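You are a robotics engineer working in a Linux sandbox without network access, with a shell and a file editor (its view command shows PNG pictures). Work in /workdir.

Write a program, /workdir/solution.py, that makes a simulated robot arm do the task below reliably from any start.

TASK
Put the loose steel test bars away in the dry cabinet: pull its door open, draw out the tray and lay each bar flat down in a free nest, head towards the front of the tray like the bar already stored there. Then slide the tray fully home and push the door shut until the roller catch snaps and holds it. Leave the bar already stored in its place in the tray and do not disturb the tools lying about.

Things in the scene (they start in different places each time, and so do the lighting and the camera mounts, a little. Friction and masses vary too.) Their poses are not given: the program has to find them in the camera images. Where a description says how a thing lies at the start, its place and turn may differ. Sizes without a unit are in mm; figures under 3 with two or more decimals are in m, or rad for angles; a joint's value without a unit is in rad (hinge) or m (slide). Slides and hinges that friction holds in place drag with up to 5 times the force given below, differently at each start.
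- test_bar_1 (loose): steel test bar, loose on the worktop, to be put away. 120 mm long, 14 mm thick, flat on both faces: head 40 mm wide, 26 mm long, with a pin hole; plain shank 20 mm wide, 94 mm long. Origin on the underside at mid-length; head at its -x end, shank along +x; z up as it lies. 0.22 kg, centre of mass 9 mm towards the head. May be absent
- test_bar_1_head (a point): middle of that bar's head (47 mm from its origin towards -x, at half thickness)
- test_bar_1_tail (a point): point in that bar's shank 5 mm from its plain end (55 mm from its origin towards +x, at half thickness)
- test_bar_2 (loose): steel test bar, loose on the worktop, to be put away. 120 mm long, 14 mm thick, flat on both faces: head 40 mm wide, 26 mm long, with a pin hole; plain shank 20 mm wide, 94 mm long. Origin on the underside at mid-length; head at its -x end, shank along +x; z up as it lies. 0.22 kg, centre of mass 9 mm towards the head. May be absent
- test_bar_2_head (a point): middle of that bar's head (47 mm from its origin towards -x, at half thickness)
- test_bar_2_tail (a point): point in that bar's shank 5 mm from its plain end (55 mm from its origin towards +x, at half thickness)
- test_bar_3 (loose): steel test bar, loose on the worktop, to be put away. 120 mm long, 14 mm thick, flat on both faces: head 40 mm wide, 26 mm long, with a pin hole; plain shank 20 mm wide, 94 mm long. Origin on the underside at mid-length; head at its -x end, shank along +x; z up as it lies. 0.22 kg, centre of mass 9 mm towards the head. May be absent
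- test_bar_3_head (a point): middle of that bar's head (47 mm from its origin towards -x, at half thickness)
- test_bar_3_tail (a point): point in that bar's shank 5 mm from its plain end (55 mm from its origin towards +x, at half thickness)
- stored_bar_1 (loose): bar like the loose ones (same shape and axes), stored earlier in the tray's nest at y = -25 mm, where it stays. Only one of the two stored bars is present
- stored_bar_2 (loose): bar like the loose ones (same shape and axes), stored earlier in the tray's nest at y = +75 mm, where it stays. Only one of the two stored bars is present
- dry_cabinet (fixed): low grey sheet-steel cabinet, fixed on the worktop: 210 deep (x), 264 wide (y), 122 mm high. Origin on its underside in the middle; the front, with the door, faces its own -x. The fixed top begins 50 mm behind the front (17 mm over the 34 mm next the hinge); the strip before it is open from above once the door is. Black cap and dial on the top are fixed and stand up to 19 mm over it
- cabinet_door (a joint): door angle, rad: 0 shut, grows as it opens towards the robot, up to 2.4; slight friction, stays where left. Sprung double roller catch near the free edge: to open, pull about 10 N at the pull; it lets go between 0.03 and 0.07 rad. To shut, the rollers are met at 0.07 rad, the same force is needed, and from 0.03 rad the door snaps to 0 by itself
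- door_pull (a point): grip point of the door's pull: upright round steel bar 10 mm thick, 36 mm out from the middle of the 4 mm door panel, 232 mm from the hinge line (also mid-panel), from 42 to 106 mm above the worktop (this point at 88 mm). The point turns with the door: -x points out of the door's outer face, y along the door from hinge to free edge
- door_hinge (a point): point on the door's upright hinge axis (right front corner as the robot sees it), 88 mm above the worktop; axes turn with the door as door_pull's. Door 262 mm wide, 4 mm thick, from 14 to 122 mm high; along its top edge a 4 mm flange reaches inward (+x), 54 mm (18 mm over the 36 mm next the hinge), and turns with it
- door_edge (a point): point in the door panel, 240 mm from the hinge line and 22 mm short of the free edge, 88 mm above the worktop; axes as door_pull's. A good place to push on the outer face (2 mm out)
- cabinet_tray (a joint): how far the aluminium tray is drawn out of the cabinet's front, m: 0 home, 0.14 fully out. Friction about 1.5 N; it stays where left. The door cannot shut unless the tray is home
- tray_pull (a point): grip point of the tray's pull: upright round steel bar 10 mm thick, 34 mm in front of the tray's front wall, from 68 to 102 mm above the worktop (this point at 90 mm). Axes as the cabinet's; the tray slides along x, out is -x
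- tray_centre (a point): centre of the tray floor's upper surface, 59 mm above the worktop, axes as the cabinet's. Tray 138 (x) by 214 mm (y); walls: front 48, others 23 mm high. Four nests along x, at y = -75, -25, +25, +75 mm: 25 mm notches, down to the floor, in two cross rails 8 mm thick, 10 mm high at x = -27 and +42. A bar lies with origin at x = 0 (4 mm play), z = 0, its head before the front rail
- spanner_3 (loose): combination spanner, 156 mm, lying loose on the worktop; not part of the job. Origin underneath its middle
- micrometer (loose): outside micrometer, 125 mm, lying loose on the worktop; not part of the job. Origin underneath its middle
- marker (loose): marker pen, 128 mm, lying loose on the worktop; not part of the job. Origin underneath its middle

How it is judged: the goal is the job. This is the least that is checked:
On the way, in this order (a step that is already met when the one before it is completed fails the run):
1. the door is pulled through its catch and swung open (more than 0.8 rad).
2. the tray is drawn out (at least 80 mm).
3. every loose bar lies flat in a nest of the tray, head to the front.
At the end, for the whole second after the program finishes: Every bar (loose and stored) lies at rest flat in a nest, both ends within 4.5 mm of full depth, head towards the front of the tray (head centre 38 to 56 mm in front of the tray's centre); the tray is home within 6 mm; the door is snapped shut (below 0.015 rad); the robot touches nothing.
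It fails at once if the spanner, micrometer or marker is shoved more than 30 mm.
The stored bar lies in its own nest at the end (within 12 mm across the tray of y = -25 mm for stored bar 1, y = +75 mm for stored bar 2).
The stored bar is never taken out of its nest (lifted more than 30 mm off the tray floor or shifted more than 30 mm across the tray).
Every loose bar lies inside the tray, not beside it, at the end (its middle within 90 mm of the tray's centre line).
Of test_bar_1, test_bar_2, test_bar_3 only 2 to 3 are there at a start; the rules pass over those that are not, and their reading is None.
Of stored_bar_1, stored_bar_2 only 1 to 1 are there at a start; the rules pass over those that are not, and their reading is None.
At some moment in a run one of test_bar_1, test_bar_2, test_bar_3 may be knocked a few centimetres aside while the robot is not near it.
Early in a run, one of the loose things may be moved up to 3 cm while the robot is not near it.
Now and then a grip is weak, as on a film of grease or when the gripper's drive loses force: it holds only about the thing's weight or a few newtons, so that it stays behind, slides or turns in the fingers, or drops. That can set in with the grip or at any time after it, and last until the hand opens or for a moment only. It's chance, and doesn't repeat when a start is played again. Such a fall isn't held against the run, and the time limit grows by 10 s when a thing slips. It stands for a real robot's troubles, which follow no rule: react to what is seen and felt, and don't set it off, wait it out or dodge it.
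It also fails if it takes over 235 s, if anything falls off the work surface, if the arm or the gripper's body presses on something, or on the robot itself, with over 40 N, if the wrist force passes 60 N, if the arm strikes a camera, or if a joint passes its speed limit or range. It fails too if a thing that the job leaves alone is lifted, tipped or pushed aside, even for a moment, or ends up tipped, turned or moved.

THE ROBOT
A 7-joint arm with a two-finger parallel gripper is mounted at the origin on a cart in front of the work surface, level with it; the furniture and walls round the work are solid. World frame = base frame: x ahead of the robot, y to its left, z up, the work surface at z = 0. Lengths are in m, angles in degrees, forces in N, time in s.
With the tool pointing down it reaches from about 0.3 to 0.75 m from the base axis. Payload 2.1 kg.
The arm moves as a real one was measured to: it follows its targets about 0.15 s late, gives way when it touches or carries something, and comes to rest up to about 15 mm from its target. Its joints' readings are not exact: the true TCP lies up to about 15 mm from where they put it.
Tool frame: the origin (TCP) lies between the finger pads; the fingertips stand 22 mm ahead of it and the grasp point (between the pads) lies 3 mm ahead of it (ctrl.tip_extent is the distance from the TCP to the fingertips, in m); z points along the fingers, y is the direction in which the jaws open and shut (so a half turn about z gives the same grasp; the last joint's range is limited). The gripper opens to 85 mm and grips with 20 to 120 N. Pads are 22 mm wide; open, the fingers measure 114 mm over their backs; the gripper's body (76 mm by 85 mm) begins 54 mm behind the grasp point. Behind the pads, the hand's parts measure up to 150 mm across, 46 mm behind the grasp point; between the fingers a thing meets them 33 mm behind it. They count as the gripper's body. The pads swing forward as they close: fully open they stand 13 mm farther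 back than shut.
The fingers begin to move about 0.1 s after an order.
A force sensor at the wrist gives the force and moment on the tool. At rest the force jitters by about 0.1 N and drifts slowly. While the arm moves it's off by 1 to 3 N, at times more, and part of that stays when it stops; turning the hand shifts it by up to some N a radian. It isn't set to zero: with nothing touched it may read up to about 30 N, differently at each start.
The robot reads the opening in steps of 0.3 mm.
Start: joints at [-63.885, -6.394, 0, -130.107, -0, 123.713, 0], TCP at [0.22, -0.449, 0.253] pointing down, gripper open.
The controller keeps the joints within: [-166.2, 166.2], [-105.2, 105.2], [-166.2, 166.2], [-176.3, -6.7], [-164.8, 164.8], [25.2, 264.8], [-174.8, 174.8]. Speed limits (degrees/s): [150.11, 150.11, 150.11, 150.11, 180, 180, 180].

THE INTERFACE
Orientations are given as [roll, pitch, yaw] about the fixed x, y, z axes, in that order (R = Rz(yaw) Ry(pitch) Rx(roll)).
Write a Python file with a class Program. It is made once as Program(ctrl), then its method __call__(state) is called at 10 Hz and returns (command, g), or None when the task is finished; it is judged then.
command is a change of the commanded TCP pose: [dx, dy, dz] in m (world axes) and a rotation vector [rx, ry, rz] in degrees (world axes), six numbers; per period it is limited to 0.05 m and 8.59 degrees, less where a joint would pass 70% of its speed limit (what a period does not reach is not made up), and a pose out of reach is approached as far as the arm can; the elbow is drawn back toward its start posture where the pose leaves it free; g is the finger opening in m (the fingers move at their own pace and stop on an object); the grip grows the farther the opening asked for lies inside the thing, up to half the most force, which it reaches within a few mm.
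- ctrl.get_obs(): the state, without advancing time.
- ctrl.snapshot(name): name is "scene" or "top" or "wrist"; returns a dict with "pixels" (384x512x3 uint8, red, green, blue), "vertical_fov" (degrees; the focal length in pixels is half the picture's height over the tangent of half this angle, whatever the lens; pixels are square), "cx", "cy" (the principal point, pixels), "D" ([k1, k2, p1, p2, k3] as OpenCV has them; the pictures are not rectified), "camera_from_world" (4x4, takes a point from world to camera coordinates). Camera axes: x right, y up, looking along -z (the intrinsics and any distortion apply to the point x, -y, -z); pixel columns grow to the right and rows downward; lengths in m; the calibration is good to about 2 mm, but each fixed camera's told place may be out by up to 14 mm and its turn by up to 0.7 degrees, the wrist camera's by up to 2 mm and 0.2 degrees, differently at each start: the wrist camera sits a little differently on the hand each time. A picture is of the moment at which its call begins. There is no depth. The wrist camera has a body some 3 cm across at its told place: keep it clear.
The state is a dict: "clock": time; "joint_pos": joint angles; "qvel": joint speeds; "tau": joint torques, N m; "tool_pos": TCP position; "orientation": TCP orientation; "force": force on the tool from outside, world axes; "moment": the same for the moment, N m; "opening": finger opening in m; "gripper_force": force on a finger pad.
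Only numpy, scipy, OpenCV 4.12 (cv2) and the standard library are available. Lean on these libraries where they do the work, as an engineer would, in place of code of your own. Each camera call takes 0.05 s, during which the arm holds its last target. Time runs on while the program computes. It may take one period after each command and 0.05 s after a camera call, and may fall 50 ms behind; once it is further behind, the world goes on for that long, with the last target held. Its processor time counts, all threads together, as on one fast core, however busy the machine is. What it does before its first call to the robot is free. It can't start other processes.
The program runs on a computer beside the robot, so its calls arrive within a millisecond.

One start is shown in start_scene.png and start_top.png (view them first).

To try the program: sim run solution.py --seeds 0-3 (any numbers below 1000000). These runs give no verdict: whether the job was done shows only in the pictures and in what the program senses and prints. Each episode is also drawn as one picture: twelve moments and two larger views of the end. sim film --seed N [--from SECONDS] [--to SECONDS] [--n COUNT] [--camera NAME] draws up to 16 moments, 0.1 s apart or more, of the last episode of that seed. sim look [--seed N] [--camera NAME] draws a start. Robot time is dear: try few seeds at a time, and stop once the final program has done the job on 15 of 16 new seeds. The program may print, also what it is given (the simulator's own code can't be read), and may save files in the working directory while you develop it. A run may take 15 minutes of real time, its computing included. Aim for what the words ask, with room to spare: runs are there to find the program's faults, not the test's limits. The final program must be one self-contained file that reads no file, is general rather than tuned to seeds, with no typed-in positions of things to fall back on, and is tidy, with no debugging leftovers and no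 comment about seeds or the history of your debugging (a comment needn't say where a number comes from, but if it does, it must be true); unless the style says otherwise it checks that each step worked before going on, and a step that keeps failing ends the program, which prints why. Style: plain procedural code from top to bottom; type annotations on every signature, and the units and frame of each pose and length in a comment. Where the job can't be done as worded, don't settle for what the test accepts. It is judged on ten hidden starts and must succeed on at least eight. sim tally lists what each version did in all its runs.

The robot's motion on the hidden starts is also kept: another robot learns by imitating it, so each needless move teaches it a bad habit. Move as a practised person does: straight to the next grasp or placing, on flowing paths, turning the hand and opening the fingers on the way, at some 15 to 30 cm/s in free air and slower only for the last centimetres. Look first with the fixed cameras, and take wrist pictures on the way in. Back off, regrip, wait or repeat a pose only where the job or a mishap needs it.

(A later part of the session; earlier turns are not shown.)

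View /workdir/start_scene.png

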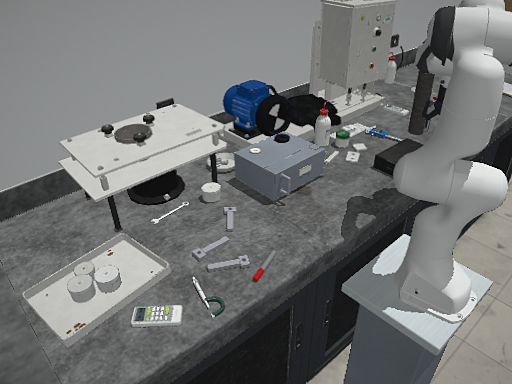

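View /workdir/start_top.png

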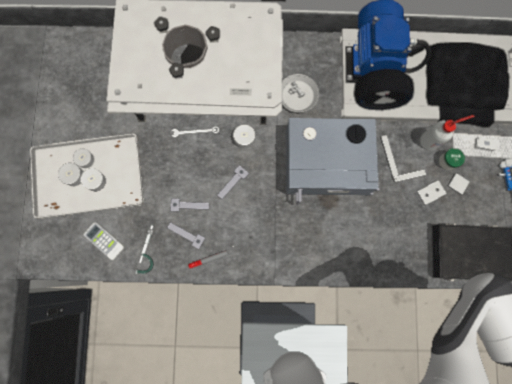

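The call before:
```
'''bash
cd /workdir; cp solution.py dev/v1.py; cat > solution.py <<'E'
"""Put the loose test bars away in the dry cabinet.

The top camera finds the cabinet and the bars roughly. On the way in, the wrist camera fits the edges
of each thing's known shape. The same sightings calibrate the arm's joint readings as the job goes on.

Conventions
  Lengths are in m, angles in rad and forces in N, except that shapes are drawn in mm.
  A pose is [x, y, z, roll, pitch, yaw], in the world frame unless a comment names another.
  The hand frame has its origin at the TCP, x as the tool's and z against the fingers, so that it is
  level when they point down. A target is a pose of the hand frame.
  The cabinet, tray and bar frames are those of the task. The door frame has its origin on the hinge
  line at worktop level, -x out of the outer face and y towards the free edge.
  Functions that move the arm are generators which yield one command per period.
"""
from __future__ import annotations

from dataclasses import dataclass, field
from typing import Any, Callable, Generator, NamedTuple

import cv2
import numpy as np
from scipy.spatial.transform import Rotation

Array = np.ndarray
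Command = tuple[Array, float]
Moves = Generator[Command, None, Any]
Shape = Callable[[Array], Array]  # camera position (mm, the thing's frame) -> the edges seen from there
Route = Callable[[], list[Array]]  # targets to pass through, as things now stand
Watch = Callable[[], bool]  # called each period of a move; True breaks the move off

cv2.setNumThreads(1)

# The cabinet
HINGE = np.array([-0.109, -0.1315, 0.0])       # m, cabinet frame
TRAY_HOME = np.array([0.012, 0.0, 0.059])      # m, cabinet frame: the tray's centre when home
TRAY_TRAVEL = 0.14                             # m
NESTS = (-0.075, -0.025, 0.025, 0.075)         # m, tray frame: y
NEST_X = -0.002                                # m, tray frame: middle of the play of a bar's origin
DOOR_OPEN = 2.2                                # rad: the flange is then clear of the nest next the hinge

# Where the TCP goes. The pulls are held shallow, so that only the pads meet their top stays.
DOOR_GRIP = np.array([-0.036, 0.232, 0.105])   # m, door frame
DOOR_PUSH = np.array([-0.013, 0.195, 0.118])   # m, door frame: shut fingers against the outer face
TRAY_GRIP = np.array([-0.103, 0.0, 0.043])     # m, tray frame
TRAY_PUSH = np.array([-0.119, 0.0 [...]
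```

    return np.vstack([np.cross(hinges, point - origins).T, hinges.T])


def readings(arm: Arm) -> Array:
    """Joint angles as read, rad."""
    return np.radians(arm.state["joint_pos"])


def hand_pose(arm: Arm) -> Array:
    """Where the hand is, with the joint readings corrected."""
    return pose_of(kinematics(readings(arm) + arm.errors[JOINTS])[0], arm.trail[-1, 6])


def take_over(ctrl: Any, state: dict[str, Any]) -> Arm:
    hand = kinematics(np.radians(state["joint_pos"]))[0]
    view = make_view(ctrl.snapshot("wrist"))
    start = pose_of(hand, 0.0)
    return Arm(ctrl, state, view._replace(to_camera=view.to_camera @ hand), level_at(start, start[2]),
               np.tile(start, (EASE, 1)), np.tile(vec(state["clock"], *start), (12, 1)), state["opening"])


def aim(arm: Arm) -> Array:
    """The latest way point."""
    return arm.ways[-1].copy()


def intended(arm: Arm, ago: float) -> Array:
    """The target of `ago` seconds ago."""
    return vec(*(np.interp(arm.state["clock"] - ago, arm.trail[:, 0], column) for column in arm.trail.T[1:]))


def friction_lead(arm: Arm, twist: Array) -> Array:
    """How far (m, rad; world) the command must lead the hand to drag the joints along against their
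    dry friction, for a wanted velocity of the hand (m/s, rad/s; world)."""
    hand, hinges, origins = kinematics(readings(arm))
    at_hand, at_flange = jacobian(hinges, origins, hand[:3, 3]), jacobian(hinges, origins, origins[-1])
    drag = JOINT_FRICTION * np.tanh(np.linalg.pinv(at_hand) @ twist / 0.04)
    return at_hand @ np.linalg.solve(JOINT_SPRING + at_flange.T @ FLANGE_SPRING @ at_flange, drag)


def tracking_error(arm: Arm) -> Array:
    """How far (m, rad; world) the hand is from where it is due, less what a slightly different lag
    would explain."""
    error = difference(intended(arm, LAG), hand_pose(arm))
    rate = (intended(arm, LAG - 0.1) - intended(arm, LAG + 0.1)) / 0.2
    error[:3] -= rate[:3] * (error[:3] @ rate[:3]) / (rate[:3] @ rate[:3] + 0.06 ** 2)
    error[5] /= 1 + (rate[5] / 0.2) ** 2
    return error / (1 + (np.linalg.norm(rate[:3]) / 0.2) ** 4)


def step(arm: Arm, way: Array, touching: bool = False) -> Command:
    """One period's command. The target is the mean of the last way points, which eases starts and stops
    and rounds corners. Tracking error is trimmed out, except when touching: then the arm must give way."""
    arm.ways = np.vstack([arm.ways[1:], way])
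    target, previous = arm.ways.mean(0), arm.trail[-1, 1:]
    error = np.zeros(6) if touching else tracking_error(arm)
    most = vec(0.015, 0.015, 0.015, 0.04, 0.04, 0.04)  # m, rad
    arm.trim = np.clip(arm.trim + 0.25 * error, -most, most)
    arm.lead += 0.7 * (friction_lead(arm, difference(target, previous) / PERIOD + 3 * error) - arm.lead)
    now = max(arm.ctrl.get_obs()["clock"], arm.trail[-1, 0])
    arm.trail = np.vstack([arm.trail[2:], vec(now, *previous), vec(now + PERIOD, *target)])

    misread = difference(pose_of(kinematics(readings(arm))[0], 0.0), hand_pose(arm))
    change = difference(displaced(target, arm.trim + arm.lead + misread), arm.sent)
    change[:3] *= min(1.0, 0.036 / (np.linalg.norm(change[:3]) + 1e-9))
    change[3:] *= min(1.0, np.radians(8.5) / (np.linalg.norm(change[3:]) + 1e-9))
    arm.sent = displaced(arm.sent, change)
    return vec(*change[:3], *np.degrees(change[3:])), arm.opening


def relax(arm: Arm) -> None:
    """Give up what is left of a move, and with it any strain: aim at where the hand is."""
    arm.ways[:] = hand_pose(arm)


def travel(arm: Arm, route: Route, speeds: list[float], watch: Watch | None = None,
           stop: bool = False, touching: bool = False) -> Moves:
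    """Go along the route, each leg at its speed (m/s). The route is asked anew each period, so that it
    follows what is seen on the way. Unless told to stop, the move ends with the hand still under way and
    the next one flows on from it. Returns whether the end was reached."""
    start, gone = aim(arm), 0.0  # gone: legs done so far
    waits = EASE - 1 if stop else 0
    while gone < len(speeds) or waits:
        if watch and watch():
            return False
        waits -= gone >= len(speeds)
        points = np.vstack([start, route()])
        legs = np.diff(points, axis=0)
        times = np.maximum(np.linalg.norm(legs[:, :3], axis=1) / speeds, np.linalg.norm(legs[:, 3:], axis=1) / TURN_RATE)
        knots, numbers = np.concatenate([[0], np.cumsum(times + 1e-4)]), np.arange(len(points))
        gone = np.interp(np.interp(gone, numbers, knots) + PERIOD, knots, numbers)
        yield step(arm, vec(*(np.interp(gone, numbers, column) for column in points.T)), touching)
    return True


def stay(arm: Arm, periods: int, watch: Watch | None = None, touching: bool = False) -> Moves:
    """Keep the aim for so many periods, or until `watch` says so."""
    for _ in range(periods):
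        if watch and watch():
            break
        yield step(arm, aim(arm), touching)


def descend(arm: Arm, route: Route, speeds: list[float], watch: Watch | None = None, stop: bool = True) -> Moves:
    """Travel downwards, but give up if the hand lands on something. Returns whether the end was reached."""
    unloaded = arm.state["force"][2]

    def landed() -> bool:
        if arm.state["force"][2] - unloaded > 7.0:
            relax(arm)
            return True
        return bool(watch and watch())

    return (yield from travel(arm, route, speeds, landed, stop))


def rise_clear(arm: Arm) -> Array:
    """The target straight above the hand from which it is free to go anywhere."""
    return level_at(aim(arm), max(aim(arm)[2], CLEAR_Z))


def holds(arm: Arm, thickness: float) -> bool:
    """Whether the fingers stand on something this thick (m)."""
    return abs(arm.state["opening"] - thickness) < 0.0045


def grip(arm: Arm, thickness: float) -> Moves:
    """Shut the fingers; returns whether they have met something this thick (m)."""
    arm.opening = 0.0
    for count in range(8):
        before = arm.state["opening"]
        yield step(arm, aim(arm), True)
        if count >= 2 and (arm.state["gripper_force"] > 30 or before - arm.state["opening"] < 0.001):
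            break
    return holds(arm, thickness)


def let_go(arm: Arm, opening: float) -> Moves:
    """Take the strain off the arm and open the fingers (m)."""
    relax(arm)
    arm.opening = opening
    yield from stay(arm, 8, lambda: arm.state["opening"] > opening - 0.004, True)


# ---------------------------------------------------------------- looking from the wrist

def hand_view(arm: Arm, view: View) -> View:
    """A wrist picture in the hand frame, with the fingers blanked out."""
    view = view._replace(clear=arm.lens.clear.copy(),
                         to_camera=np.linalg.inv(matrix(arm.errors[MOUNT])) @ arm.lens.to_camera)
    finger = np.array([[-11, -1, -22], [-11, 9, -22], [-11, 16, -4], [-13, 21, 20], [-12, 36, 24],  # mm, hand frame,
                       [-14, 65, 60], [20, -1, 60], [11, -1, -22]]) / 1000                    # y from a pad's face
    for side in (-1, 1):
        outline = (finger + vec(0, arm.state["opening"] / 2, 0)) * vec(1, side, 1)
        cv2.fillPoly(view.clear, [np.round(project(view, outline)).astype(np.int32)], 0.0)
    view.clear[-14:] = 0.0
    return view


def world_view(arm: Arm, view: View, held: Array | None = None) -> View:
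    """A wrist picture in the world frame, with the fingers and a held bar (pose, hand frame) blanked out."""
    view = hand_view(arm, view)
    if held is not None:
        for z in (0, 7, 14):
            outline = project(view, locate(held, np.array([(x, y, z) for x, y in BAR_CORNERS]) / 1000))
            cv2.fillPoly(view.clear, [np.round(outline).astype(np.int32)], 0.0)
        view = view._replace(clear=cv2.erode(view.clear, np.ones((7, 7))))
    return view._replace(to_camera=view.to_camera @ np.linalg.inv(matrix(hand_pose(arm))))


def wrist_picture(arm: Arm) -> View:
    arm.last_look = arm.state["clock"]
    return make_view(arm.ctrl.snapshot("wrist"))


class Loose(NamedTuple):
    pose: Array       # of a bar yet to be put away
    grip_x: float     # m, bar frame: where the fingers have room
    opening: float    # m: how far they may be open there
    spread: Array     # m, rad, bar frame: how far out the pose may be


@dataclass
class Bench:
    cabinet: Array                # pose
    top_cabinet: Array            # its pose as the top camera has it
    doubt: Array                  # covariance of JOINTS, MOUNT, CABINET and THING
    angle: float = 0.0            # rad, the door's
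    out: float = 0.0              # m, how far the tray is drawn
    loose: list[Loose] = field(default_factory=list)
    filled: set[float] = field(default_factory=set)  # y (m, tray frame) of the nests that hold a bar


@dataclass
class Track:
    """The thing that the hand is making for."""
    shape: Shape
    pose: Array
    on_cabinet: bool
    share: float                  # how much of it must be in sight for a picture to be worth taking
    sightings: int = 0


def door_pose(bench: Bench, angle: float) -> Array:
    """With the door at this angle (rad)."""
    return moved(bench.cabinet, HINGE, angle)


def tray_pose(bench: Bench) -> Array:
    return moved(bench.cabinet, TRAY_HOME - vec(bench.out, 0, 0))


def start_track(bench: Bench, shape: Shape, pose: Array, spread: Array, on_cabinet: bool, share: float) -> Track:
    """Turn to a new thing, which is within about `spread` (m, rad; its own frame) of `pose`."""
    bench.doubt[THING, :] = bench.doubt[:, THING] = 0.0
    bench.doubt[THING, THING] = within(*spread)
    return Track(shape, pose, on_cabinet, share)


def sight(arm: Arm, bench: Bench, track: Track, view: View) -> bool:
    """Find the tracked thing in a wrist view (world frame) and make a Kalman update of its pose, the
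    cabinet's and the arm's calibration. Returns whether it was found."""
    position, heading = track.pose[:3], Rotation.from_euler("z", track.pose[5]).as_matrix()
    camera = np.linalg.inv(view.to_camera)
    eye, axes = camera[:3, 3], camera[:3, :3].T
    effect = np.zeros((6, len(bench.doubt)))  # of each estimate on the pose as it appears in the view
    effect[:, JOINTS] = -jacobian(*kinematics(readings(arm))[1:], position)
    effect[:, MOUNT] = -np.hstack([np.vstack([axes.T, np.zeros((3, 3))]), jacobian(axes, eye, position)])
    effect[3:] = heading.T @ effect[3:]
    if track.on_cabinet:
        effect[:, CABINET] = np.hstack([np.eye(6, 2), jacobian(np.eye(3)[2:], bench.cabinet[:3], position)])
    effect[:, THING] = np.block([[heading, np.zeros((3, 3))], [np.zeros((3, 3)), np.eye(3)]])
    depth = 0.008 * vec(*(position - eye), 0, 0, 0)  # m: a picture tells distance least well
    doubt = effect @ bench.doubt @ effect.T + within(0.0005, 0.0005, 0.0005, 0.005, 0.005, 0.002) + np.outer(depth, depth)

    found = fit(view, track.shape, track.pose, doubt)
    surprise, sureness = found.pose - track.pose, np.linalg.inv(doubt)
    if found.quality < 0.4 or surprise @ sureness @ surprise > 40:
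        return False
    if not track.on_cabinet and not has_pin_hole(view, found.pose):
        return False
    gain = bench.doubt @ effect.T @ sureness
    change = gain @ surprise
    bench.doubt -= gain @ (doubt - found.doubt) @ gain.T
    bench.doubt[THING, THING] += within(0.0005, 0.0005, 0.0003, 0, 0, 0.001)
    track.pose = track.pose + effect[:, CABINET.start:] @ change[CABINET.start:]
    track.sightings += 1
    bench.cabinet = bench.cabinet + np.eye(6)[:, [0, 1, 5]] @ change[CABINET]
    before = hand_pose(arm)
    arm.errors += change[:CABINET.start]
    jump = hand_pose(arm) - before  # the hand has not moved, so its past targets go with the calibration
    arm.ways += jump
    arm.trail[:, 1:] += jump
    return True


def glance(arm: Arm, bench: Bench, track: Track, held: Array | None = None) -> View | None:
    """Take a wrist picture and sight the tracked thing, if none has just been taken and the thing is
    near and well in view. `held` is the pose of a bar in the hand frame. Returns the picture, if any."""
    if arm.state["clock"] - arm.last_look < 0.3:
        return None
    view = world_view(arm, arm.lens, held)
    edges = edges_of(view, track.shape, track.pose)
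    away = np.linalg.norm(locate(track.pose, edges[:, :3].mean(0))[:2] - hand_pose(arm)[:2])
    if away > 0.13 or share_in_sight(view, edges, track.pose) < track.share:
        return None
    picture = wrist_picture(arm)
    sight(arm, bench, track, world_view(arm, picture, held))
    return picture


def home_in(arm: Arm, bench: Bench, track: Track, route: Route, speeds: list[float], goal: Callable[[], Array]) -> Moves:
    """Follow the route to above the tracked thing, sighting it on the way, and go down to the target
    `goal`. Returns whether the hand got there."""
    def watch() -> bool:
        if hand_pose(arm)[2] > goal()[2] + 0.035:
            glance(arm, bench, track)
        return False

    yield from travel(arm, route, speeds, watch)
    yield from stay(arm, 10, lambda: watch() or track.sightings > 0)
    if not track.sightings:
        return False
    return (yield from descend(arm, lambda: [raised(goal(), 0.02), goal()], [0.15, 0.07], watch))


# ---------------------------------------------------------------- looking from the top camera

def find_cabinet(view: View) -> Array:
    """The shut cabinet's pose in a top picture, sought all over the arm's reach ahead."""
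    guesses = [vec(0.55, 0, 0, 0, 0, yaw) for yaw in np.arange(-6, 7) * 0.07]
    rough = search(view, lid_shape(np.zeros(3)), guesses, 0.24, 0.01)[0]
    found = fit(view, lid_shape, rough, within(0.008, 0.008, 0, 0, 0, 0.025))
    if found.quality < 0.45:
        raise Stuck("the cabinet is not to be seen")
    return found.pose


def finger_room(view: View, bar: Array) -> tuple[float, float]:
    """Where along a bar's shank (m, bar frame) and how far open (m) the fingers come down clear of
    whatever lies beside it in a top picture, as near the centre of mass as may be."""
    xs = ys = np.arange(-0.07, 0.0701, 0.001)
    patch = np.log(sample(view.colour, plan_pixels(view, bar, xs, ys, 0.01)).astype(np.float32) + 12.0)
    unlike = patch - np.median(patch, (0, 1))
    things = (unlike.mean(2) > 0.27) | (np.ptp(unlike, axis=2) > 0.25)
    options = []
    for opening in (WIDE, NARROW):
        for grip_x in np.arange(BAR_GRIP_X, 0.022, 0.005):
            rows = (np.abs(ys) > 0.015) & (np.abs(ys) < opening / 2 + 0.012)
            in_the_way = things[rows][:, np.abs(xs - grip_x) < 0.015].sum()
            options.append((in_the_way + 300 * grip_x + 2 * (opening == NARROW), grip_x, opening))
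    return min(options)[1:]


def over_cabinet(bench: Bench, point: Array) -> bool:
    """Whether a point (m, world) is within the ground plan of the cabinet and its drawn tray."""
    x, y, _ = localise(bench.cabinet, point)
    return abs(y) < 0.12 and x > min(-0.11, -0.06 - bench.out)


def loose_bars(view: View, bench: Bench) -> list[Loose]:
    """The bars on the worktop in a top picture, placed relative to the cabinet as last seen."""
    bars: list[Loose] = []
    within_reach = vec(0.51, bench.top_cabinet[1] + 0.3, 0, 0, 0, 0)
    for guess in scan_for_bars(view, within_reach, 0.22, 0.3, 8):
        found = refine(view, BAR_TOP, guess, guess, within(0.01, 0.01, 0, 0, 0, 0.1), (3, 2))
        pose = found.pose + (bench.cabinet - bench.top_cabinet) * vec(1, 1, 0, 0, 0, 0)
        new = all(np.linalg.norm(pose[:2] - bar.pose[:2]) > 0.018 for bar in bars)
        if new and found.quality > 0.62 and has_pin_hole(view, found.pose) and not over_cabinet(bench, pose[:3]):
            bars.append(Loose(pose, *finger_room(view, found.pose), vec(0.014, 0.014, 0, 0, 0, 0.09)))
    return bars


def top_view(arm: Arm) -> View:
    return make_view(arm.ctrl.snapshot("top"))


def first_look(arm: Arm) -> Bench:
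    view = top_view(arm)
    cabinet = find_cabinet(view)
    bench = Bench(cabinet, cabinet, within(*FIRST_DOUBT))
    bench.loose = loose_bars(view, bench)
    if not bench.loose:
        raise Stuck("no loose bar is to be seen")
    return bench


# ---------------------------------------------------------------- 1. opening the door

def track_door(bench: Bench, angle_spread: float) -> Track:
    """`angle_spread` (rad) is how far out the door's angle may be."""
    return start_track(bench, door_shape, door_pose(bench, bench.angle), vec(0.001, 0.001, 0.001, 0, 0, angle_spread), True, 0.55)


def widest_angle(bench: Bench) -> float:
    """How far (rad) the door can be swung before the last joint nears its limit."""
    for angle in np.arange(DOOR_OPEN, 1.6, -0.01):
        pull = moved(door_pose(bench, angle), DOOR_GRIP)
        if pull[5] - np.arctan2(pull[1], pull[0]) < WRIST_LIMIT:
            break
    return float(angle)


def angle_at_hand(arm: Arm, bench: Bench, local: Array) -> float:
    """The door's angle (rad) if its point `local` (m, door frame) is where the hand is."""
    x, y, _ = localise(door_pose(bench, np.pi / 2), hand_pose(arm)[:3])
    return float(np.pi / 2 + wrap(np.arctan2(y, x) - np.arctan2(local[1], local[0])))


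def swing_open(arm: Arm, bench: Bench) -> Moves:
    """Swing the door open by its pull, for as long as that stays in the fingers."""
    angles = np.linspace(bench.angle, widest_angle(bench), 21)[1:]
    arc = np.array([moved(door_pose(bench, angle), DOOR_GRIP) for angle in angles])
    give = np.zeros(6)  # m, world: how far the arc has given way to the hinge

    def slipped() -> bool:
        if not holds(arm, ON_PULL):
            return True
        hand = hand_pose(arm)
        spoke = (hand - door_pose(bench, 0))[:2]
        give[:2] += 0.25 * spoke * (spoke @ (hand - intended(arm, LAG))[:2]) / (spoke @ spoke)
        bench.angle = angle_at_hand(arm, bench, DOOR_GRIP)
        return False

    if (yield from travel(arm, lambda: list(arc + give), [0.07] + [0.23] * 19, slipped, stop=True, touching=True)):
        yield from stay(arm, 2, slipped, True)


def open_door(arm: Arm, bench: Bench) -> Moves:
    angle_spread = 0.0
    for _ in range(TRIES):
        up, door = rise_clear(arm), track_door(bench, angle_spread)
        arm.opening = WIDE

        def route() -> list[Array]:
            return [up, moved(door.pose, vec(-0.012, 0.14, 0.25)), raised(moved(door.pose, DOOR_GRIP), 0.065)]

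        if (yield from home_in(arm, bench, door, route, [0.2, CRUISE, 0.22], lambda: moved(door.pose, DOOR_GRIP))):
            bench.angle, angle_spread = door.pose[5] - bench.cabinet[5], 0.12
            if (yield from grip(arm, ON_PULL)):
                yield from swing_open(arm, bench)
            yield from let_go(arm, WIDE)
            if bench.angle > widest_angle(bench) - 0.1:
                return
        print(f"the door is not yet open ({bench.angle:.2f} rad)")
    raise Stuck("the door does not open")


# ---------------------------------------------------------------- 2. drawing the tray

def track_tray(bench: Bench, shape: Shape, slide_spread: float, share: float) -> Track:
    """`slide_spread` (m) is how far out the tray's travel may be."""
    return start_track(bench, shape, tray_pose(bench), vec(slide_spread, 0.001, 0.001, 0, 0, 0.002), True, share)


def travel_of(bench: Bench, point: Array, local: Array) -> float:
    """How far (m) the tray is out if its point `local` (m, tray frame) is at `point` (m, world)."""
    return float(TRAY_HOME[0] + local[0] - localise(bench.cabinet, point)[0])


def pull_out(arm: Arm, bench: Bench) -> Moves:
    """Draw the tray against its stop, for as long as its pull stays in the fingers."""
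    way = TRAY_TRAVEL - bench.out
    route = [moved(aim(arm), vec(-length, 0, 0)) for length in (way - 0.01, way + 0.012)]
    grasp = localise(tray_pose(bench), hand_pose(arm)[:3])  # m, tray frame

    def slipped() -> bool:
        if not holds(arm, ON_PULL):
            return True
        bench.out = min(TRAY_TRAVEL, travel_of(bench, hand_pose(arm)[:3], grasp))
        return False

    if (yield from travel(arm, lambda: route, [0.17, 0.06], slipped, stop=True, touching=True)):
        yield from stay(arm, 2, slipped, True)


def draw_tray(arm: Arm, bench: Bench) -> Moves:
    slide_spread = 0.002
    for _ in range(TRIES):
        up, tray = rise_clear(arm), track_tray(bench, tray_front_shape, slide_spread, 0.55)

        def route() -> list[Array]:
            return [up, raised(moved(tray.pose, TRAY_GRIP + vec(0.01, 0, 0)), 0.1), raised(moved(tray.pose, TRAY_GRIP), 0.06)]

        if (yield from home_in(arm, bench, tray, route, [0.2, CRUISE, 0.17], lambda: moved(tray.pose, TRAY_GRIP))):
            bench.out, slide_spread = travel_of(bench, tray.pose[:3], np.zeros(3)), 0.015
            if (yield from grip(arm, ON_PULL)):
                yield from pull_out(arm, bench)
            yield from let_go(arm, WIDE)
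            if bench.out > TRAY_TRAVEL - 0.006:
                return
        print(f"the tray is not yet out ({1000 * bench.out:.0f} mm)")
    raise Stuck("the tray does not come out")


# ---------------------------------------------------------------- 3. putting the bars away

def grip_target(bar: Array, grip_x: float) -> Array:
    """Target for gripping a bar (pose) at grip_x (m, bar frame), its head on the camera's side. Where
    the last joint cannot turn quite that far, the closing fingers turn the bar the rest of the way."""
    x, y, z = locate(bar, vec(grip_x, 0, 0.007)) + vec(0, 0, BAR_GRIP_Z - 0.007)
    bearing = np.arctan2(y, x)
    return vec(x, y, z, 0, bar[4], bearing + np.clip(wrap(bar[5] - bearing), -WRIST_LIMIT, WRIST_LIMIT))


def gate(bench: Bench, inside: Array, outside: Array) -> Array:
    """The target at the clear height where the way between two targets leaves the cabinet behind."""
    near, far = localise(bench.cabinet, np.stack([inside[:3], outside[:3]]))[:, 1]
    return level_at(inside + np.clip((CLEAR_Y - near) / max(far - near, 1e-6), 0, 1) * (outside - inside), CLEAR_Z)


def pick_up(arm: Arm, bench: Bench, bar: Loose) -> Moves:
    """Grip a bar's shank. Returns the bar's pose in the hand frame, or None."""
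    shape = bar_anywhere_shape if bar.pose[2] > 0.03 else bar_shape
    up, track = rise_clear(arm), start_track(bench, shape, bar.pose, bar.spread, False, 0.8)

    def shank() -> Array:
        return grip_target(track.pose, bar.grip_x)

    def route() -> list[Array]:
        return [gate(bench, up, shank()), raised(shank(), 0.075)]

    yield from travel(arm, lambda: [up], [0.2])
    arm.opening = bar.opening
    if (yield from home_in(arm, bench, track, route, [CRUISE, CRUISE], shank)) and (yield from grip(arm, ON_SHANK)):
        x, _, z = localise(hand_pose(arm), track.pose[:3])
        return vec(x, 0, z, 0, 0, 0)
    return None


def held_pose(arm: Arm, picture: View, held: Array) -> Array | None:
    """The pose (hand frame) of the bar that was at `held` in the hand, or None if it is no longer near it."""
    view = hand_view(arm, picture)
    for doubt in (within(0.002, 0.001, 0.002, 0.002, 0.01, 0.006), within(0.008, 0.001, 0.004, 0.002, 0.15, 0.006)):
        found = fit(view, bar_anywhere_shape, held, doubt)
        if found.quality > 0.45 and has_pin_hole(view, found.pose):
            return found.pose
    return None


def fits_nest(held: Array) -> bool:
    """Whether a bar at this pose (hand frame) can be laid down with the fingers between the rails."""
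    return -0.026 < held[0] < 0.0095 and -0.034 < held[2] < -0.021 and abs(held[4]) < 0.15


def lay_in_nest(arm: Arm, bench: Bench, held: Array, nest: float) -> Moves:
    """Lift the bar (`held`: its pose in the hand frame), carry it over and lower it into the nest at
    y = `nest` (m, tray frame). Returns False if it got out of place in the fingers on the way."""
    start, tray = aim(arm), track_tray(bench, tray_shape, 0.004, 0.35)
    lifted_at: float | None = None

    def seat() -> Array:
        bar = moved(tray.pose, vec(NEST_X, nest, 0))
        return pose_of(matrix(bar) @ np.linalg.inv(matrix(held)), bar[5])

    def lost() -> bool:
        nonlocal held, lifted_at
        if not holds(arm, ON_SHANK):
            return True
        hand, picture = hand_pose(arm), None
        if lifted_at is None:
            if hand[2] > start[2] + 0.03:
                picture, lifted_at = wrist_picture(arm), hand[2]
        elif hand[2] > seat()[2] + 0.025 and np.linalg.norm((hand - seat())[:2]) < 0.06:
            picture = glance(arm, bench, tray, held)
        if picture is not None:
            seen = held_pose(arm, picture, held)
            if seen is None or not fits_nest(seen):
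                return True
            held = seen
        return False

    def in_line() -> bool:
        along, across, _ = localise(seat(), hand_pose(arm)[:3])
        return abs(along) < 0.003 and abs(across) < 0.0012

    def route() -> list[Array]:
        over = level_at(seat(), CLEAR_Z)
        return [raised(start, 0.05), gate(bench, over, start), over]

    if not (yield from travel(arm, route, [0.18, CRUISE, CRUISE], lost)):
        return False
    for _ in range(3):
        if not (yield from descend(arm, lambda: [raised(seat(), 0.028), raised(seat(), 0.014)], [0.14, 0.05], lost, False)):
            return False
        for _ in range(10):
            if in_line():
                break
            yield step(arm, raised(seat(), 0.014))
        yield from descend(arm, lambda: [seat()], [0.045])
        if hand_pose(arm)[2] - seat()[2] < 0.006:
            break
        print("the bar came down on something")
        yield from travel(arm, lambda: [raised(seat(), 0.045)], [0.12], lost, stop=True)
    bench.out = travel_of(bench, tray.pose[:3], np.zeros(3))
    return True


def put_back(arm: Arm, bench: Bench, place: Array) -> Moves:
    """Set a bar that hangs askew in the fingers down at the target where it was gripped."""
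    here = rise_clear(arm) if over_cabinet(bench, aim(arm)[:3]) else aim(arm)
    above = level_at(place, max(here[2], place[2] + 0.05))
    yield from travel(arm, lambda: [here, above], [0.2, 0.2])
    yield from descend(arm, lambda: [place], [0.08], lambda: not holds(arm, ON_SHANK))
    yield from let_go(arm, WIDE)


def seated(tray: Array, bar: Array) -> float | None:
    """The nest (y, m, tray frame) in which a bar lies flat and head to the front, if any."""
    head, front, back = localise(tray, locate(bar, np.array([[-0.047, 0, 0], [-0.027, 0, 0], [0.042, 0, 0]])))
    nest = min(NESTS, key=lambda y: abs(y - front[1]))
    in_notches = max(abs(front[1] - nest), abs(back[1] - nest)) < 0.004
    return nest if in_notches and -0.056 < head[0] < -0.042 and max(head[2], back[2]) < 0.005 else None


def check_nests(arm: Arm, bench: Bench, picture: View) -> None:
    """Note which of the nests in a wrist picture hold a bar."""
    tray = track_tray(bench, tray_shape, 0.004, 0.0)
    if sight(arm, bench, tray, world_view(arm, picture)):
        bench.out = travel_of(bench, tray.pose[:3], np.zeros(3))
    view = world_view(arm, picture)
    for nest in NESTS:
        place = moved(tray.pose, vec(NEST_X, nest, 0))
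        if share_in_sight(view, disc(-47, 0, 14, 14, 12, 0), place) > 0.9:
            found = fit(view, bar_anywhere_shape, place, within(0.003, 0.002, 0.002, 0.01, 0.02, 0.02))
            there = found.quality > 0.35 and has_pin_hole(view, found.pose) and seated(tray.pose, found.pose) == nest
            bench.filled = bench.filled | {nest} if there else bench.filled - {nest}


def stray_bars(view: View, bench: Bench, spot: Array) -> list[Loose]:
    """The bars out of their nests in a wrist view: askew in the tray, or on the worktop round `spot` (m, world)."""
    tray, bars = tray_pose(bench), []
    askew, flat = vec(0.005, 0.005, 0.008, 0.1, 0.08, 0.06), vec(0.005, 0.005, 0, 0, 0, 0.06)
    guesses = [(guess, bar_shape, flat) for guess in scan_for_bars(view, vec(*spot[:2], 0, 0, 0, 0), 0.13, 0.15, 4)]
    for bright in (-1, 1):
        guesses += [(guess, bar_anywhere_shape, askew) for guess in scan_for_bars(view, raised(tray, 0.01), 0.08, 0.12, 6, bright)]
    fits = [fit(view, shape, guess, within(*spread)) for guess, shape, spread in guesses]
    for found in sorted(fits, key=lambda found: -found.quality * found.share):
        if found.quality > 0.45 and found.share > 0.6 and has_pin_hole(view, found.pose):
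            head = locate(found.pose, vec(-0.047, 0, 0))
            known = [bar.pose for bar in bars] + [moved(tray, vec(NEST_X, nest, 0)) for nest in bench.filled]
            if all(np.linalg.norm((locate(other, vec(-0.047, 0, 0)) - head)[:2]) > 0.012 for other in known):
                in_tray = found.pose[2] > 0.03
                room = (BAR_GRIP_X, NARROW + 0.004) if in_tray else finger_room(view, found.pose)
                bars.append(Loose(found.pose, *room, 0.5 * askew if in_tray else flat))
    return bars


def look_again(arm: Arm, bench: Bench, spot: Array) -> Moves:
    """Look down on the place (m, world) where a bar went astray. Returns the bars that lie loose there."""
    at_tray = localise(bench.cabinet, spot)[1] < 0.14
    centre = tray_pose(bench) if at_tray else vec(*spot[:2], 0, 0, 0, aim(arm)[5])
    lookout = level_at(moved(centre, vec(0.045, 0, 0)), centre[2] + (0.17 if at_tray else 0.2))
    up = rise_clear(arm)
    yield from travel(arm, lambda: [up, lookout], [0.2, 0.2], stop=True)
    picture = wrist_picture(arm)
    if at_tray:
        check_nests(arm, bench, picture)
    return stray_bars(world_view(arm, picture), bench, spot)


def next_nest(bench: Bench, to_go: int) -> float:
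    """The free nest to fill next (y, m, tray frame): the farthest of those that will be needed, so that
    no bar is carried over another. Until the stored bar has been seen, both its places count as taken."""
    taken = bench.filled if bench.filled & {NESTS[1], NESTS[3]} else bench.filled | {NESTS[1], NESTS[3]}
    free = [nest for nest in NESTS if nest not in taken] or [NESTS[1]]
    return free[-min(to_go, len(free))]


def stow_bars(arm: Arm, bench: Bench) -> Moves:
    total, mishaps = len(bench.loose), 0
    strays: list[Loose] = []
    to_go = total
    while to_go > 0:
        if mishaps > 2 * TRIES:
            raise Stuck(f"{to_go} of the bars cannot be put away")
        choice = strays or loose_bars(top_view(arm), bench) or bench.loose
        spot, done = tray_pose(bench)[:3], False
        if choice:
            bar = min(choice, key=lambda bar: (-round(bar.pose[2], 2), bar.grip_x, bar.pose[1]))
            bench.loose = [other for other in bench.loose if np.linalg.norm((other.pose - bar.pose)[:2]) > 0.045]
            nest = next_nest(bench, to_go)
            held = yield from pick_up(arm, bench, bar)
            place = aim(arm)
            if held is None:
                yield from let_go(arm, bar.opening)
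            elif (yield from lay_in_nest(arm, bench, held, nest)):
                yield from let_go(arm, NARROW)
                yield from stay(arm, 1, touching=True)
                check_nests(arm, bench, wrist_picture(arm))
                done = nest in bench.filled
            elif holds(arm, ON_SHANK):
                yield from put_back(arm, bench, place)
            spot = hand_pose(arm)[:3]
        strays = []
        if not done:
            print("a bar is not where it should be")
            mishaps += 1
            strays = yield from look_again(arm, bench, spot)
        if bench.filled and NESTS[1] not in bench.filled and to_go == total:
            bench.filled.add(NESTS[3])
        to_go = total - max(0, len(bench.filled) - 1)


# ---------------------------------------------------------------- 4. shutting the tray and the door

def push_force(arm: Arm, bench: Bench, unloaded: Array) -> float:
    """How hard (N) the hand pushes into the cabinet, given the wrist's reading (N, world) with no load."""
    return float(rotation(bench.cabinet).inv().apply(unloaded - arm.state["force"])[0])


def push_tray_home(arm: Arm, bench: Bench) -> Moves:
    for _ in range(TRIES):
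        up = rise_clear(arm)
        before_pull = moved(tray_pose(bench), TRAY_PUSH - vec(0.016, 0, 0))
        home = moved(bench.cabinet, TRAY_HOME + TRAY_PUSH)
        yield from travel(arm, lambda: [level_at(up, up[2] - 0.015)], [0.2])
        yield from travel(arm, lambda: [level_at(before_pull, CLEAR_Z - 0.015)], [CRUISE], lambda: shut_fingers_if_clear(arm))
        arm.opening = 0.0
        if (yield from descend(arm, lambda: [before_pull], [0.15], stop=False)):
            yield from stay(arm, 1)
            unloaded = arm.state["force"].copy()

            def at_stop() -> bool:
                bench.out = min(bench.out, travel_of(bench, hand_pose(arm)[:3], TRAY_PUSH))
                return push_force(arm, bench, unloaded) > (12.0 if bench.out < 0.005 else 25.0)

            route = [moved(home, vec(x, 0, 0)) for x in (-bench.out + 0.005, -0.012, 0.022)]
            yield from travel(arm, lambda: route, [0.09, 0.17, 0.05], at_stop, stop=True, touching=True)
            relax(arm)
            yield from travel(arm, lambda: [raised(moved(home, vec(-bench.out - 0.012, 0, 0)), 0.008)], [0.12], touching=True)
            if bench.out < 0.004:
                return
        print(f"the tray is not yet home ({1000 * bench.out:.0f} mm)")
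    raise Stuck("the tray does not go home")


def shut_fingers_if_clear(arm: Arm) -> bool:
    if hand_pose(arm)[2] > 0.12:
        arm.opening = 0.0
    return False


def push_target(bench: Bench, angle: float, standoff: float) -> Array:
    """Target with the fingers `standoff` (m) from the door's face at this angle (rad). The hand need
    not turn all the way with the door."""
    return moved(door_pose(bench, angle), DOOR_PUSH - vec(standoff, 0, 0), -0.3 * angle)


def shut_door(arm: Arm, bench: Bench) -> Moves:
    for attempt in range(TRIES):
        up, door = rise_clear(arm), track_door(bench, 0.03)

        def beside() -> Array:
            return push_target(bench, door.pose[5] - bench.cabinet[5], 0.035)

        def watch() -> bool:
            glance(arm, bench, door)
            return False

        yield from travel(arm, lambda: [up, level_at(beside(), CLEAR_Z + 0.005)], [0.2, CRUISE], watch)
        if (yield from descend(arm, lambda: [beside()], [0.15], stop=False)):
            bench.angle = door.pose[5] - bench.cabinet[5]
            angles = np.linspace(bench.angle, min(bench.angle, 0.13), 16)
            arc = [push_target(bench, angle, 0.0) for angle in angles] + [push_target(bench, 0.0, -0.02 - 0.004 * attempt)]
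            unloaded = arm.state["force"].copy()

            def snapped() -> bool:
                nonlocal unloaded
                bench.angle = min(bench.angle, angle_at_hand(arm, bench, DOOR_PUSH))
                if bench.angle > 0.15:
                    unloaded = arm.state["force"].copy()
                return bench.angle < 0.012 or push_force(arm, bench, unloaded) > 27.0

            yield from travel(arm, lambda: arc, [0.13] + [0.24] * 15 + [0.06], snapped, stop=True, touching=True)
            relax(arm)
        away = [push_target(bench, max(bench.angle, 0.0), 0.02), raised(push_target(bench, max(bench.angle, 0.0), 0.012), 0.1)]
        yield from travel(arm, lambda: away, [0.12, 0.2], stop=True)
        door = track_door(bench, 0.04)
        if sight(arm, bench, door, world_view(arm, wrist_picture(arm))):
            bench.angle = door.pose[5] - bench.cabinet[5]
        if bench.angle < 0.02:
            return
        print(f"the door is not yet shut ({bench.angle:.2f} rad)")
    raise Stuck("the door does not shut")


# ---------------------------------------------------------------- the job

def do_job(arm: Arm) -> Moves:
    bench = first_look(arm)
    yield from open_door(arm, bench)
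    yield from draw_tray(arm, bench)
    yield from stow_bars(arm, bench)
    yield from push_tray_home(arm, bench)
    yield from shut_door(arm, bench)
    print(f"done: {len(bench.filled)} bars in the tray, tray home, door shut")


class Program:
    def __init__(self, ctrl: Any) -> None:
        self.ctrl = ctrl
        self.arm: Arm | None = None
        self.moves: Moves | None = None

    def __call__(self, state: dict[str, Any]) -> Command | None:
        if self.arm is None:
            self.arm = take_over(self.ctrl, state)
            self.moves = do_job(self.arm)
        self.arm.state = state
        try:
            return next(self.moves, None)
        except Stuck as reason:
            print(f"stopped: {reason}")
            return None
E
cd dev; cp ../data/seed0.pkl ../data/p3.pkl
python3 - <<'E'
s=open('harness.py').read()
s=s.replace("shape.__name__,tuple(f),view.to_camera,","shape.__name__,(f.pose,f.quality,f.share),(view.to_camera,np.packbits(view.clear>.5),a[0].copy()),")
s=s.replace("(aim(s.arm),st,s.arm.trim.copy(),intended(s.arm,LAG))","(s.arm.trail[-1,1:].copy(),st,s.arm.trim.copy(),intended(s.arm,LAG),hand_pose(s.arm),s.arm.errors.copy(),s.arm.lead.copy(),s.arm.sent.copy())")
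open('harness.py','w').write(s)
E
cat > show.py <<'E'
import sys;sys.path.insert(0,'/workdir')
from u import *
import solution as S
def plog(log,t0=0,t1=999,k=1):
    f=lambda a:' '.join('%5.1f'%x for x in a)
    f0=log[0][1]['force']
    for q,s,tr,due,h,*_ in log[::int(k)]:
        if t0<=s['clock']<=t1:
            print('%5.2f'%s['clock'],' '.join('%4.0f'%x for x in q[:3]*1e3),'%4.0f'%np.degrees(q[5]),'|e',f((h-due)[:3]*1e3),f(np.degrees((h-due)[3:])),'|F',f(s['force']-f0),'|g %.1f %.0f q7 %.0f'%(s['opening']*1e3,s['gripper_force'],s['joint_pos'][6]))
def pfits(fs,t0=0,t1=999):
    for n,t,name,(p,q,sh),(T,_,ex),dt in fs:
        if t0<=t<=t1:print(n,'%.1f %-10s'%(t,name[:-6][:10]),' '.join('%6.1f'%x for x in np.r_[p[:3]*1e3,np.degrees(p[3:])]),'| d',' '.join('%5.1f'%x for x in (p-ex)[:3]*1e3),'q %.2f s %.2f %dms'%(q,sh,dt*1e3))
def pic(sn,fs,i,k=2):
    v=S.make_view(sn[i]);im=sn[i]['pixels'][...,::-1].copy();im=cv2.resize(im,None,fx=k,fy=k,interpolation=cv2.INTER_LINEAR);first=True
    for n,t,name,(p,q,sh),(T,cl,ex),dt in fs:
        if n==i:
            if first:
                c,_=cv2.findContours(cv2.resize(np.unpackbits(cl).reshape(384,512),None,fx=k,fy=k,interpolation=0),cv2.RETR_LIST,cv2.CHAIN_APPROX_SIMPLE);cv2.drawContours(im,c,-1,(255,128,0));first=False
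            w=v._replace(to_camera=T)
            if q>.3:
              for u in S.edge_pixels(w,S.edges_of(w,getattr(S,name),p),p)[0]:
                if abs(u).max()<2000: cv2.circle(im,tuple(np.round(((u+.5)*k-.5)*8).astype(int)),8,(0,0,255),-1,cv2.LINE_AA,3)
    cv2.putText(im,'%d t=%.1f'%(i,sn[i]['state']['clock']),(5,20),0,.6,(0,255,255),2);return im
if __name__=='__main__':
    log,sn,fs=stream(f'/workdir/data/seed{sys.argv[1]}.pkl','lsf');a=[float(x) for x in sys.argv[3:]]
    if 'l' in sys.argv[2]:plog(log,*a)
    if 'f' in sys.argv[2]:pfits(fs,*a[:2]);print('errors',np.degrees(log[-1][5][:7]).round(2),log[-1][5][7:])
    if 'p' in sys.argv[2]:cv2.imwrite('/workdir/m.png',grid([pic(sn,fs,int(i)) for i in a],2))
    if 'a' in sys.argv[2]:cv2.imwrite('/workdir/m.png',grid([pic(sn,fs,i,1) for i in range(len(sn)) if not a or a[0]<=sn[i]['state']['clock']<=a[1]],4))
E
cat > t9.py <<'E'
from show import *
import time
for i in range(16):
    s=load(f'../data/start{i}.pkl')['top'];v=S.make_view(s);t=time.time();c=S.find_cabinet(v);t1=time.time()
    b=S.Bench(c,c,None);L=S.loose_bars(v,b);t2=time.time()
    r=[S.refine(v,S.BAR_TOP,g,g,S.within(.01,.01,0,0,0,.1),(3,2)) for g in S.scan_for_bars(v,S.vec(.51,c[1]+.3,0,0,0,0),.22,.3,8)]
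    print(i,c[[0,1,5]],len(L),[(round(l.grip_x*1e3),l.opening) for l in L if l.grip_x>-.004],' '.join('%.2f%s'%(f.quality,'*'*S.has_pin_hole(v,f.pose)) for f in r),'%.2f %.2f'%(t1-t,t2-t1))
# replay of the calibration on the previous run's pictures
log,sn=stream('../data/p3.pkl')
class C:
    def snapshot(s,n):return sn[0]
arm=S.take_over(C(),sn[0]['state']);c=S.find_cabinet(S.make_view(sn[1]));b=S.Bench(c,c,S.within(*S.FIRST_DOUBT));L=S.loose_bars(S.make_view(sn[1]),b)
f0=S.fit
def fit(v,sh,e,d):
    t=time.time();f=f0(v,sh,e,d);s=f.pose-e;print('   ',sh.__name__,'surprise',(s[:3]*1e3).round(1),np.degrees(s[3:]).round(1),'q %.2f s %.2f m %.1f t %.2f'%(f.quality,f.share,s@np.linalg.inv(d)@s,time.time()-t));return f
S.fit=fit
def go(tr,ids,held=None):
    for i in ids:
        arm.state=sn[i]['state'];ok=S.sight(arm,b,tr,S.world_view(arm,S.make_view(sn[i]),held));print(i,ok,(tr.pose[:3]*1e3).round(1),np.degrees(arm.errors[:7]).round(1),(arm.errors[7:10]*1e3).round(1))
        if held is not None:print(S.held_pose(arm,S.make_view(sn[i]),held))
go(S.track_door(b,0),(2,3,4,5));go(S.track_tray(b,S.tray_front_shape,.002,0),(6,))
bar=min(L,key=lambda l:l.pose[1]);go(S.start_track(b,S.bar_shape,bar.pose,bar.spread,False,0),range(8,13));b.out=.14
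tr=S.track_tray(b,S.tray_shape,.004,0);go(tr,(14,15,16),S.vec(.005,0,-.025,0,0,0));go(tr,(17,18))
S.check_nests(arm,b,S.make_view(sn[18]));print(b.filled)
t=time.time();S.fit=f0;b.filled={.075};print(S.stray_bars(S.world_view(arm,S.make_view(sn[18])),b,tr.pose[:3]),time.time()-t)
E
python3 t9.py
```

```text
0 [0.6483 0.0115 0.0822] 3 [] 0.82* 0.82* 0.82* 0.40* 0.57 0.36* 0.31* 0.35 0.21 0.19
1 [ 0.6695 -0.0899 -0.1601] 3 [] 0.87* 0.86* 0.85* 0.53 0.55 0.50 0.36 0.39* 0.16 0.18
2 [ 0.6642 -0.083  -0.1374] 2 [] 0.86* 0.86* 0.57 0.54 0.36* 0.50 0.46* 0.41 0.13 0.12
3 [ 0.6497 -0.1028 -0.0078] 3 [(16, 0.038)] 0.86* 0.83* 0.82* 0.53 0.33 0.32 0.35 0.53 0.12 0.13
4 [ 0.6634 -0.0239 -0.0882] 2 [] 0.84* 0.82* 0.33 0.53 0.40 0.50 0.36 0.28 0.10 0.12
5 [ 0.6575 -0.0538 -0.1661] 2 [] 0.86* 0.83* 0.52 0.30 0.45 0.22 0.20 0.50 0.12 0.12
6 [ 0.6621 -0.0828 -0.0589] 3 [] 0.86* 0.86* 0.85* 0.56 0.55 0.53 0.47 0.46 0.11 0.13
7 [ 0.6669 -0.0115 -0.0901] 3 [] 0.85* 0.84* 0.85* 0.52 0.54 0.53 0.32 0.33* 0.12 0.17
8 [ 0.6546 -0.0105  0.0479] 2 [] 0.88* 0.85* 0.55 0.49 0.50 0.39 0.42 0.48 0.16 0.19
9 [ 0.6839 -0.0811  0.0286] 2 [] 0.85* 0.86* 0.54 0.53 0.32 0.26 0.54 0.31* 0.15 0.19
10 [ 0.6696 -0.09   -0.1279] 2 [] 0.78* 0.78* 0.31 0.30 0.30 0.32 0.26* 0.24 0.17 0.18
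11 [ 0.632  -0.0597 -0.1486] 3 [] 0.86* 0.87* 0.87* 0.52 0.52 0.51 0.53* 0.34 0.16 0.16
12 [ 0.6504  0.0019 -0.1232] 2 [] 0.87* 0.86* 0.52 0.56 0.29 0.25 0.39 0.40* 0.19 0.19
13 [ 0.684  -0.0106 -0.0914] 2 [] 0.86* 0.85* 0.55 0.57 0.40 0.54 0.32* 0.49 0.19 0.20
14 [ 0.6693 -0.0608  0.073 ] 2 [] 0.84* 0.82* 0.42 0.53 0.28 0.32* 0.30 0.36 0.14 0.17
15 [ 0.6656 -0.0149 -0.1429] 2 [] 0.86* 0.85* 0.53 0.55 0.42 0.30 0.25 0.35 0.09 0.17
    door_shape surprise [ -1.2 -11.1   1.8] [-0.9 -0.9  1.1] q 0.69 s 0.83 m 2.2 t 0.11
2 True [ 532.8 -207.4   -0.1] [-0.   0.1 -0.1  0.   0.8 -0.9  0.4] [ 0.1 -0.1  0.2]
    door_shape surprise [ 0.1 -1.6  0.5] [-0.3 -0.  -0. ] q 0.66 s 0.90 m 1.0 t 0.03
3 True [ 534.1 -203.9   -0.1] [-0.   0.2  0.2  0.   1.  -0.8  0.6] [ 0.  -0.2  0.1]
    door_shape surprise [ 0.  -0.9  0.8] [-0.2 -0.1 -0.1] q 0.64 s 0.89 m 0.9 t 0.07
4 True [ 535.  -201.7   -0.1] [-0.   0.3  0.4  0.1  1.2 -0.7  0.6] [ 0.  -0.3  0.1]
    door_shape surprise [ 0.5 -0.4  0.2] [-0.1 -0.1 -0. ] q 0.64 s 0.65 m 0.6 t 0.06
5 True [ 535.2 -200.2   -0.2] [-0.   0.3  0.5  0.1  1.3 -0.7  0.7] [-0.  -0.3  0.2]
    tray_front_shape surprise [-1.2  0.4  0.4] [-0.1  0.1 -0. ] q 0.60 s 0.73 m 0.4 t 0.05
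6 True [674.8 -88.5  59. ] [-0.   0.3  0.5  0.1  1.3 -0.7  0.6] [-0.1 -0.3  0.2]
    bar_shape surprise [-7.6 -1.  -2. ] [ 0.  -0.   0.3] q 0.87 s 1.00 m 0.8 t 0.05
8 True [494.4 112.6  -0. ] [-0.   0.3  0.5  0.1  1.4 -0.7  0.6] [-0.1 -0.3  0.2]
    bar_shape surprise [-0.3 -0.5 -2.1] [ 0.  -0.1 -0. ] q 0.87 s 1.00 m 1.0 t 0.04
9 True [494.3 112.9  -0. ] [-0.   0.3  0.5  0.2  1.4 -0.7  0.6] [-0.3 -0.1  0.3]
    bar_shape surprise [-0.9 -0.6 -2.4] [ 0.  -0.1 -0. ] q 0.87 s 1.00 m 1.4 t 0.04
10 True [494.1 113.4  -0.1] [-0.   0.4  0.5  0.2  1.4 -0.7  0.5] [-0.5  0.2  0.5]
    bar_shape surprise [-1.1 -0.5 -1.8] [ 0.  -0.1  0. ] q 0.87 s 1.00 m 1.2 t 0.04
11 True [493.8 113.6  -0.1] [-0.   0.4  0.5  0.2  1.4 -0.7  0.5] [-0.7  0.5  0.6]
    bar_shape surprise [-0.6 -0.3 -0.7] [ 0.  -0.1 -0. ] q 0.82 s 1.00 m 0.4 t 0.05
12 True [493.6 113.7  -0.1] [-0.   0.3  0.5  0.2  1.4 -0.7  0.5] [-0.9  0.5  0.6]
    tray_shape surprise [-1.6 -1.5  1.3] [0. 0. 0.] q 0.58 s 0.27 m 2.2 t 0.06
14 True [536.6 -68.4  59.5] [-0.   0.4  0.6  0.3  1.3 -0.6  0.6] [-0.9  0.7  0.5]
    bar_anywhere_shape surprise [-0.4  0.3  0. ] [-0.   0.   0.1] q 0.77 s 0.57 m 0.3 t 0.05
[ 0.0046  0.0003 -0.025  -0.      0.0008  0.0023]
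    tray_shape surprise [-0.2  1.3  2. ] [-0.1  0.  -0. ] q 0.71 s 0.56 m 1.4 t 0.05
15 True [536.7 -67.6  59.8] [-0.   0.4  0.6  0.2  1.4 -0.6  0.5] [-0.9  0.7  0.5]
    bar_anywhere_shape surprise [-0.4  0.2  0.3] [-0.   0.1  0.1] q 0.69 s 0.57 m 0.2 t 0.03
[ 0.0046  0.0002 -0.0247 -0.      0.0009  0.0015]
    tray_shape surprise [-0.2  0.5  1.1] [-0.1  0.  -0. ] q 0.66 s 0.64 m 0.4 t 0.03
16 True [536.7 -67.2  60. ] [-0.   0.4  0.6  0.2  1.4 -0.6  0.5] [-0.9  0.8  0.5]
    bar_anywhere_shape surprise [-0.4  0.2  0. ] [-0.   0.   0.1] q 0.72 s 0.57 m 0.2 t 0.02
[ 0.0046  0.0002 -0.025  -0.      0.0005  0.0023]
    tray_shape surprise [0.5 0.9 0. ] [-0.  0. -0.] q 0.53 s 0.54 m 1.2 t 0.02
17 True [536.9 -67.2  60. ] [-0.   0.4  0.5  0.2  1.5 -0.5  0.3] [-0.9  0.8  0.5]
    tray_shape surprise [-0.6 -0.2  0.7] [-0.1  0.  -0. ] q 0.79 s 1.00 m 0.5 t 0.03
18 True [536.4 -67.1  60.1] [-0.   0.3  0.5  0.1  1.5 -0.4  0.3] [-0.9  0.7  0.6]
    tray_shape surprise [-1.5  0.1  1.6] [-0.1  0.  -0. ] q 0.80 s 1.00 m 0.6 t 0.03
    bar_anywhere_shape surprise [-3.7 -0.1  0.2] [ 0.  -0.   0.1] q 0.15 s 1.00 m 1.6 t 0.03
    bar_anywhere_shape surprise [-3.6  0.6  0.1] [ 0.  -0.1 -0.1] q 0.13 s 1.00 m 1.6 t 0.02
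    bar_anywhere_shape surprise [3.1 0.1 0. ] [-0.   0.3  1. ] q 0.76 s 1.00 m 2.0 t 0.02
    bar_anywhere_shape surprise [0.9 1.1 0.1] [ 0.1 -0.1 -0.2] q 0.76 s 1.00 m 0.4 t 0.03
{0.025, 0.075}
[] 0.6354382038116455
```

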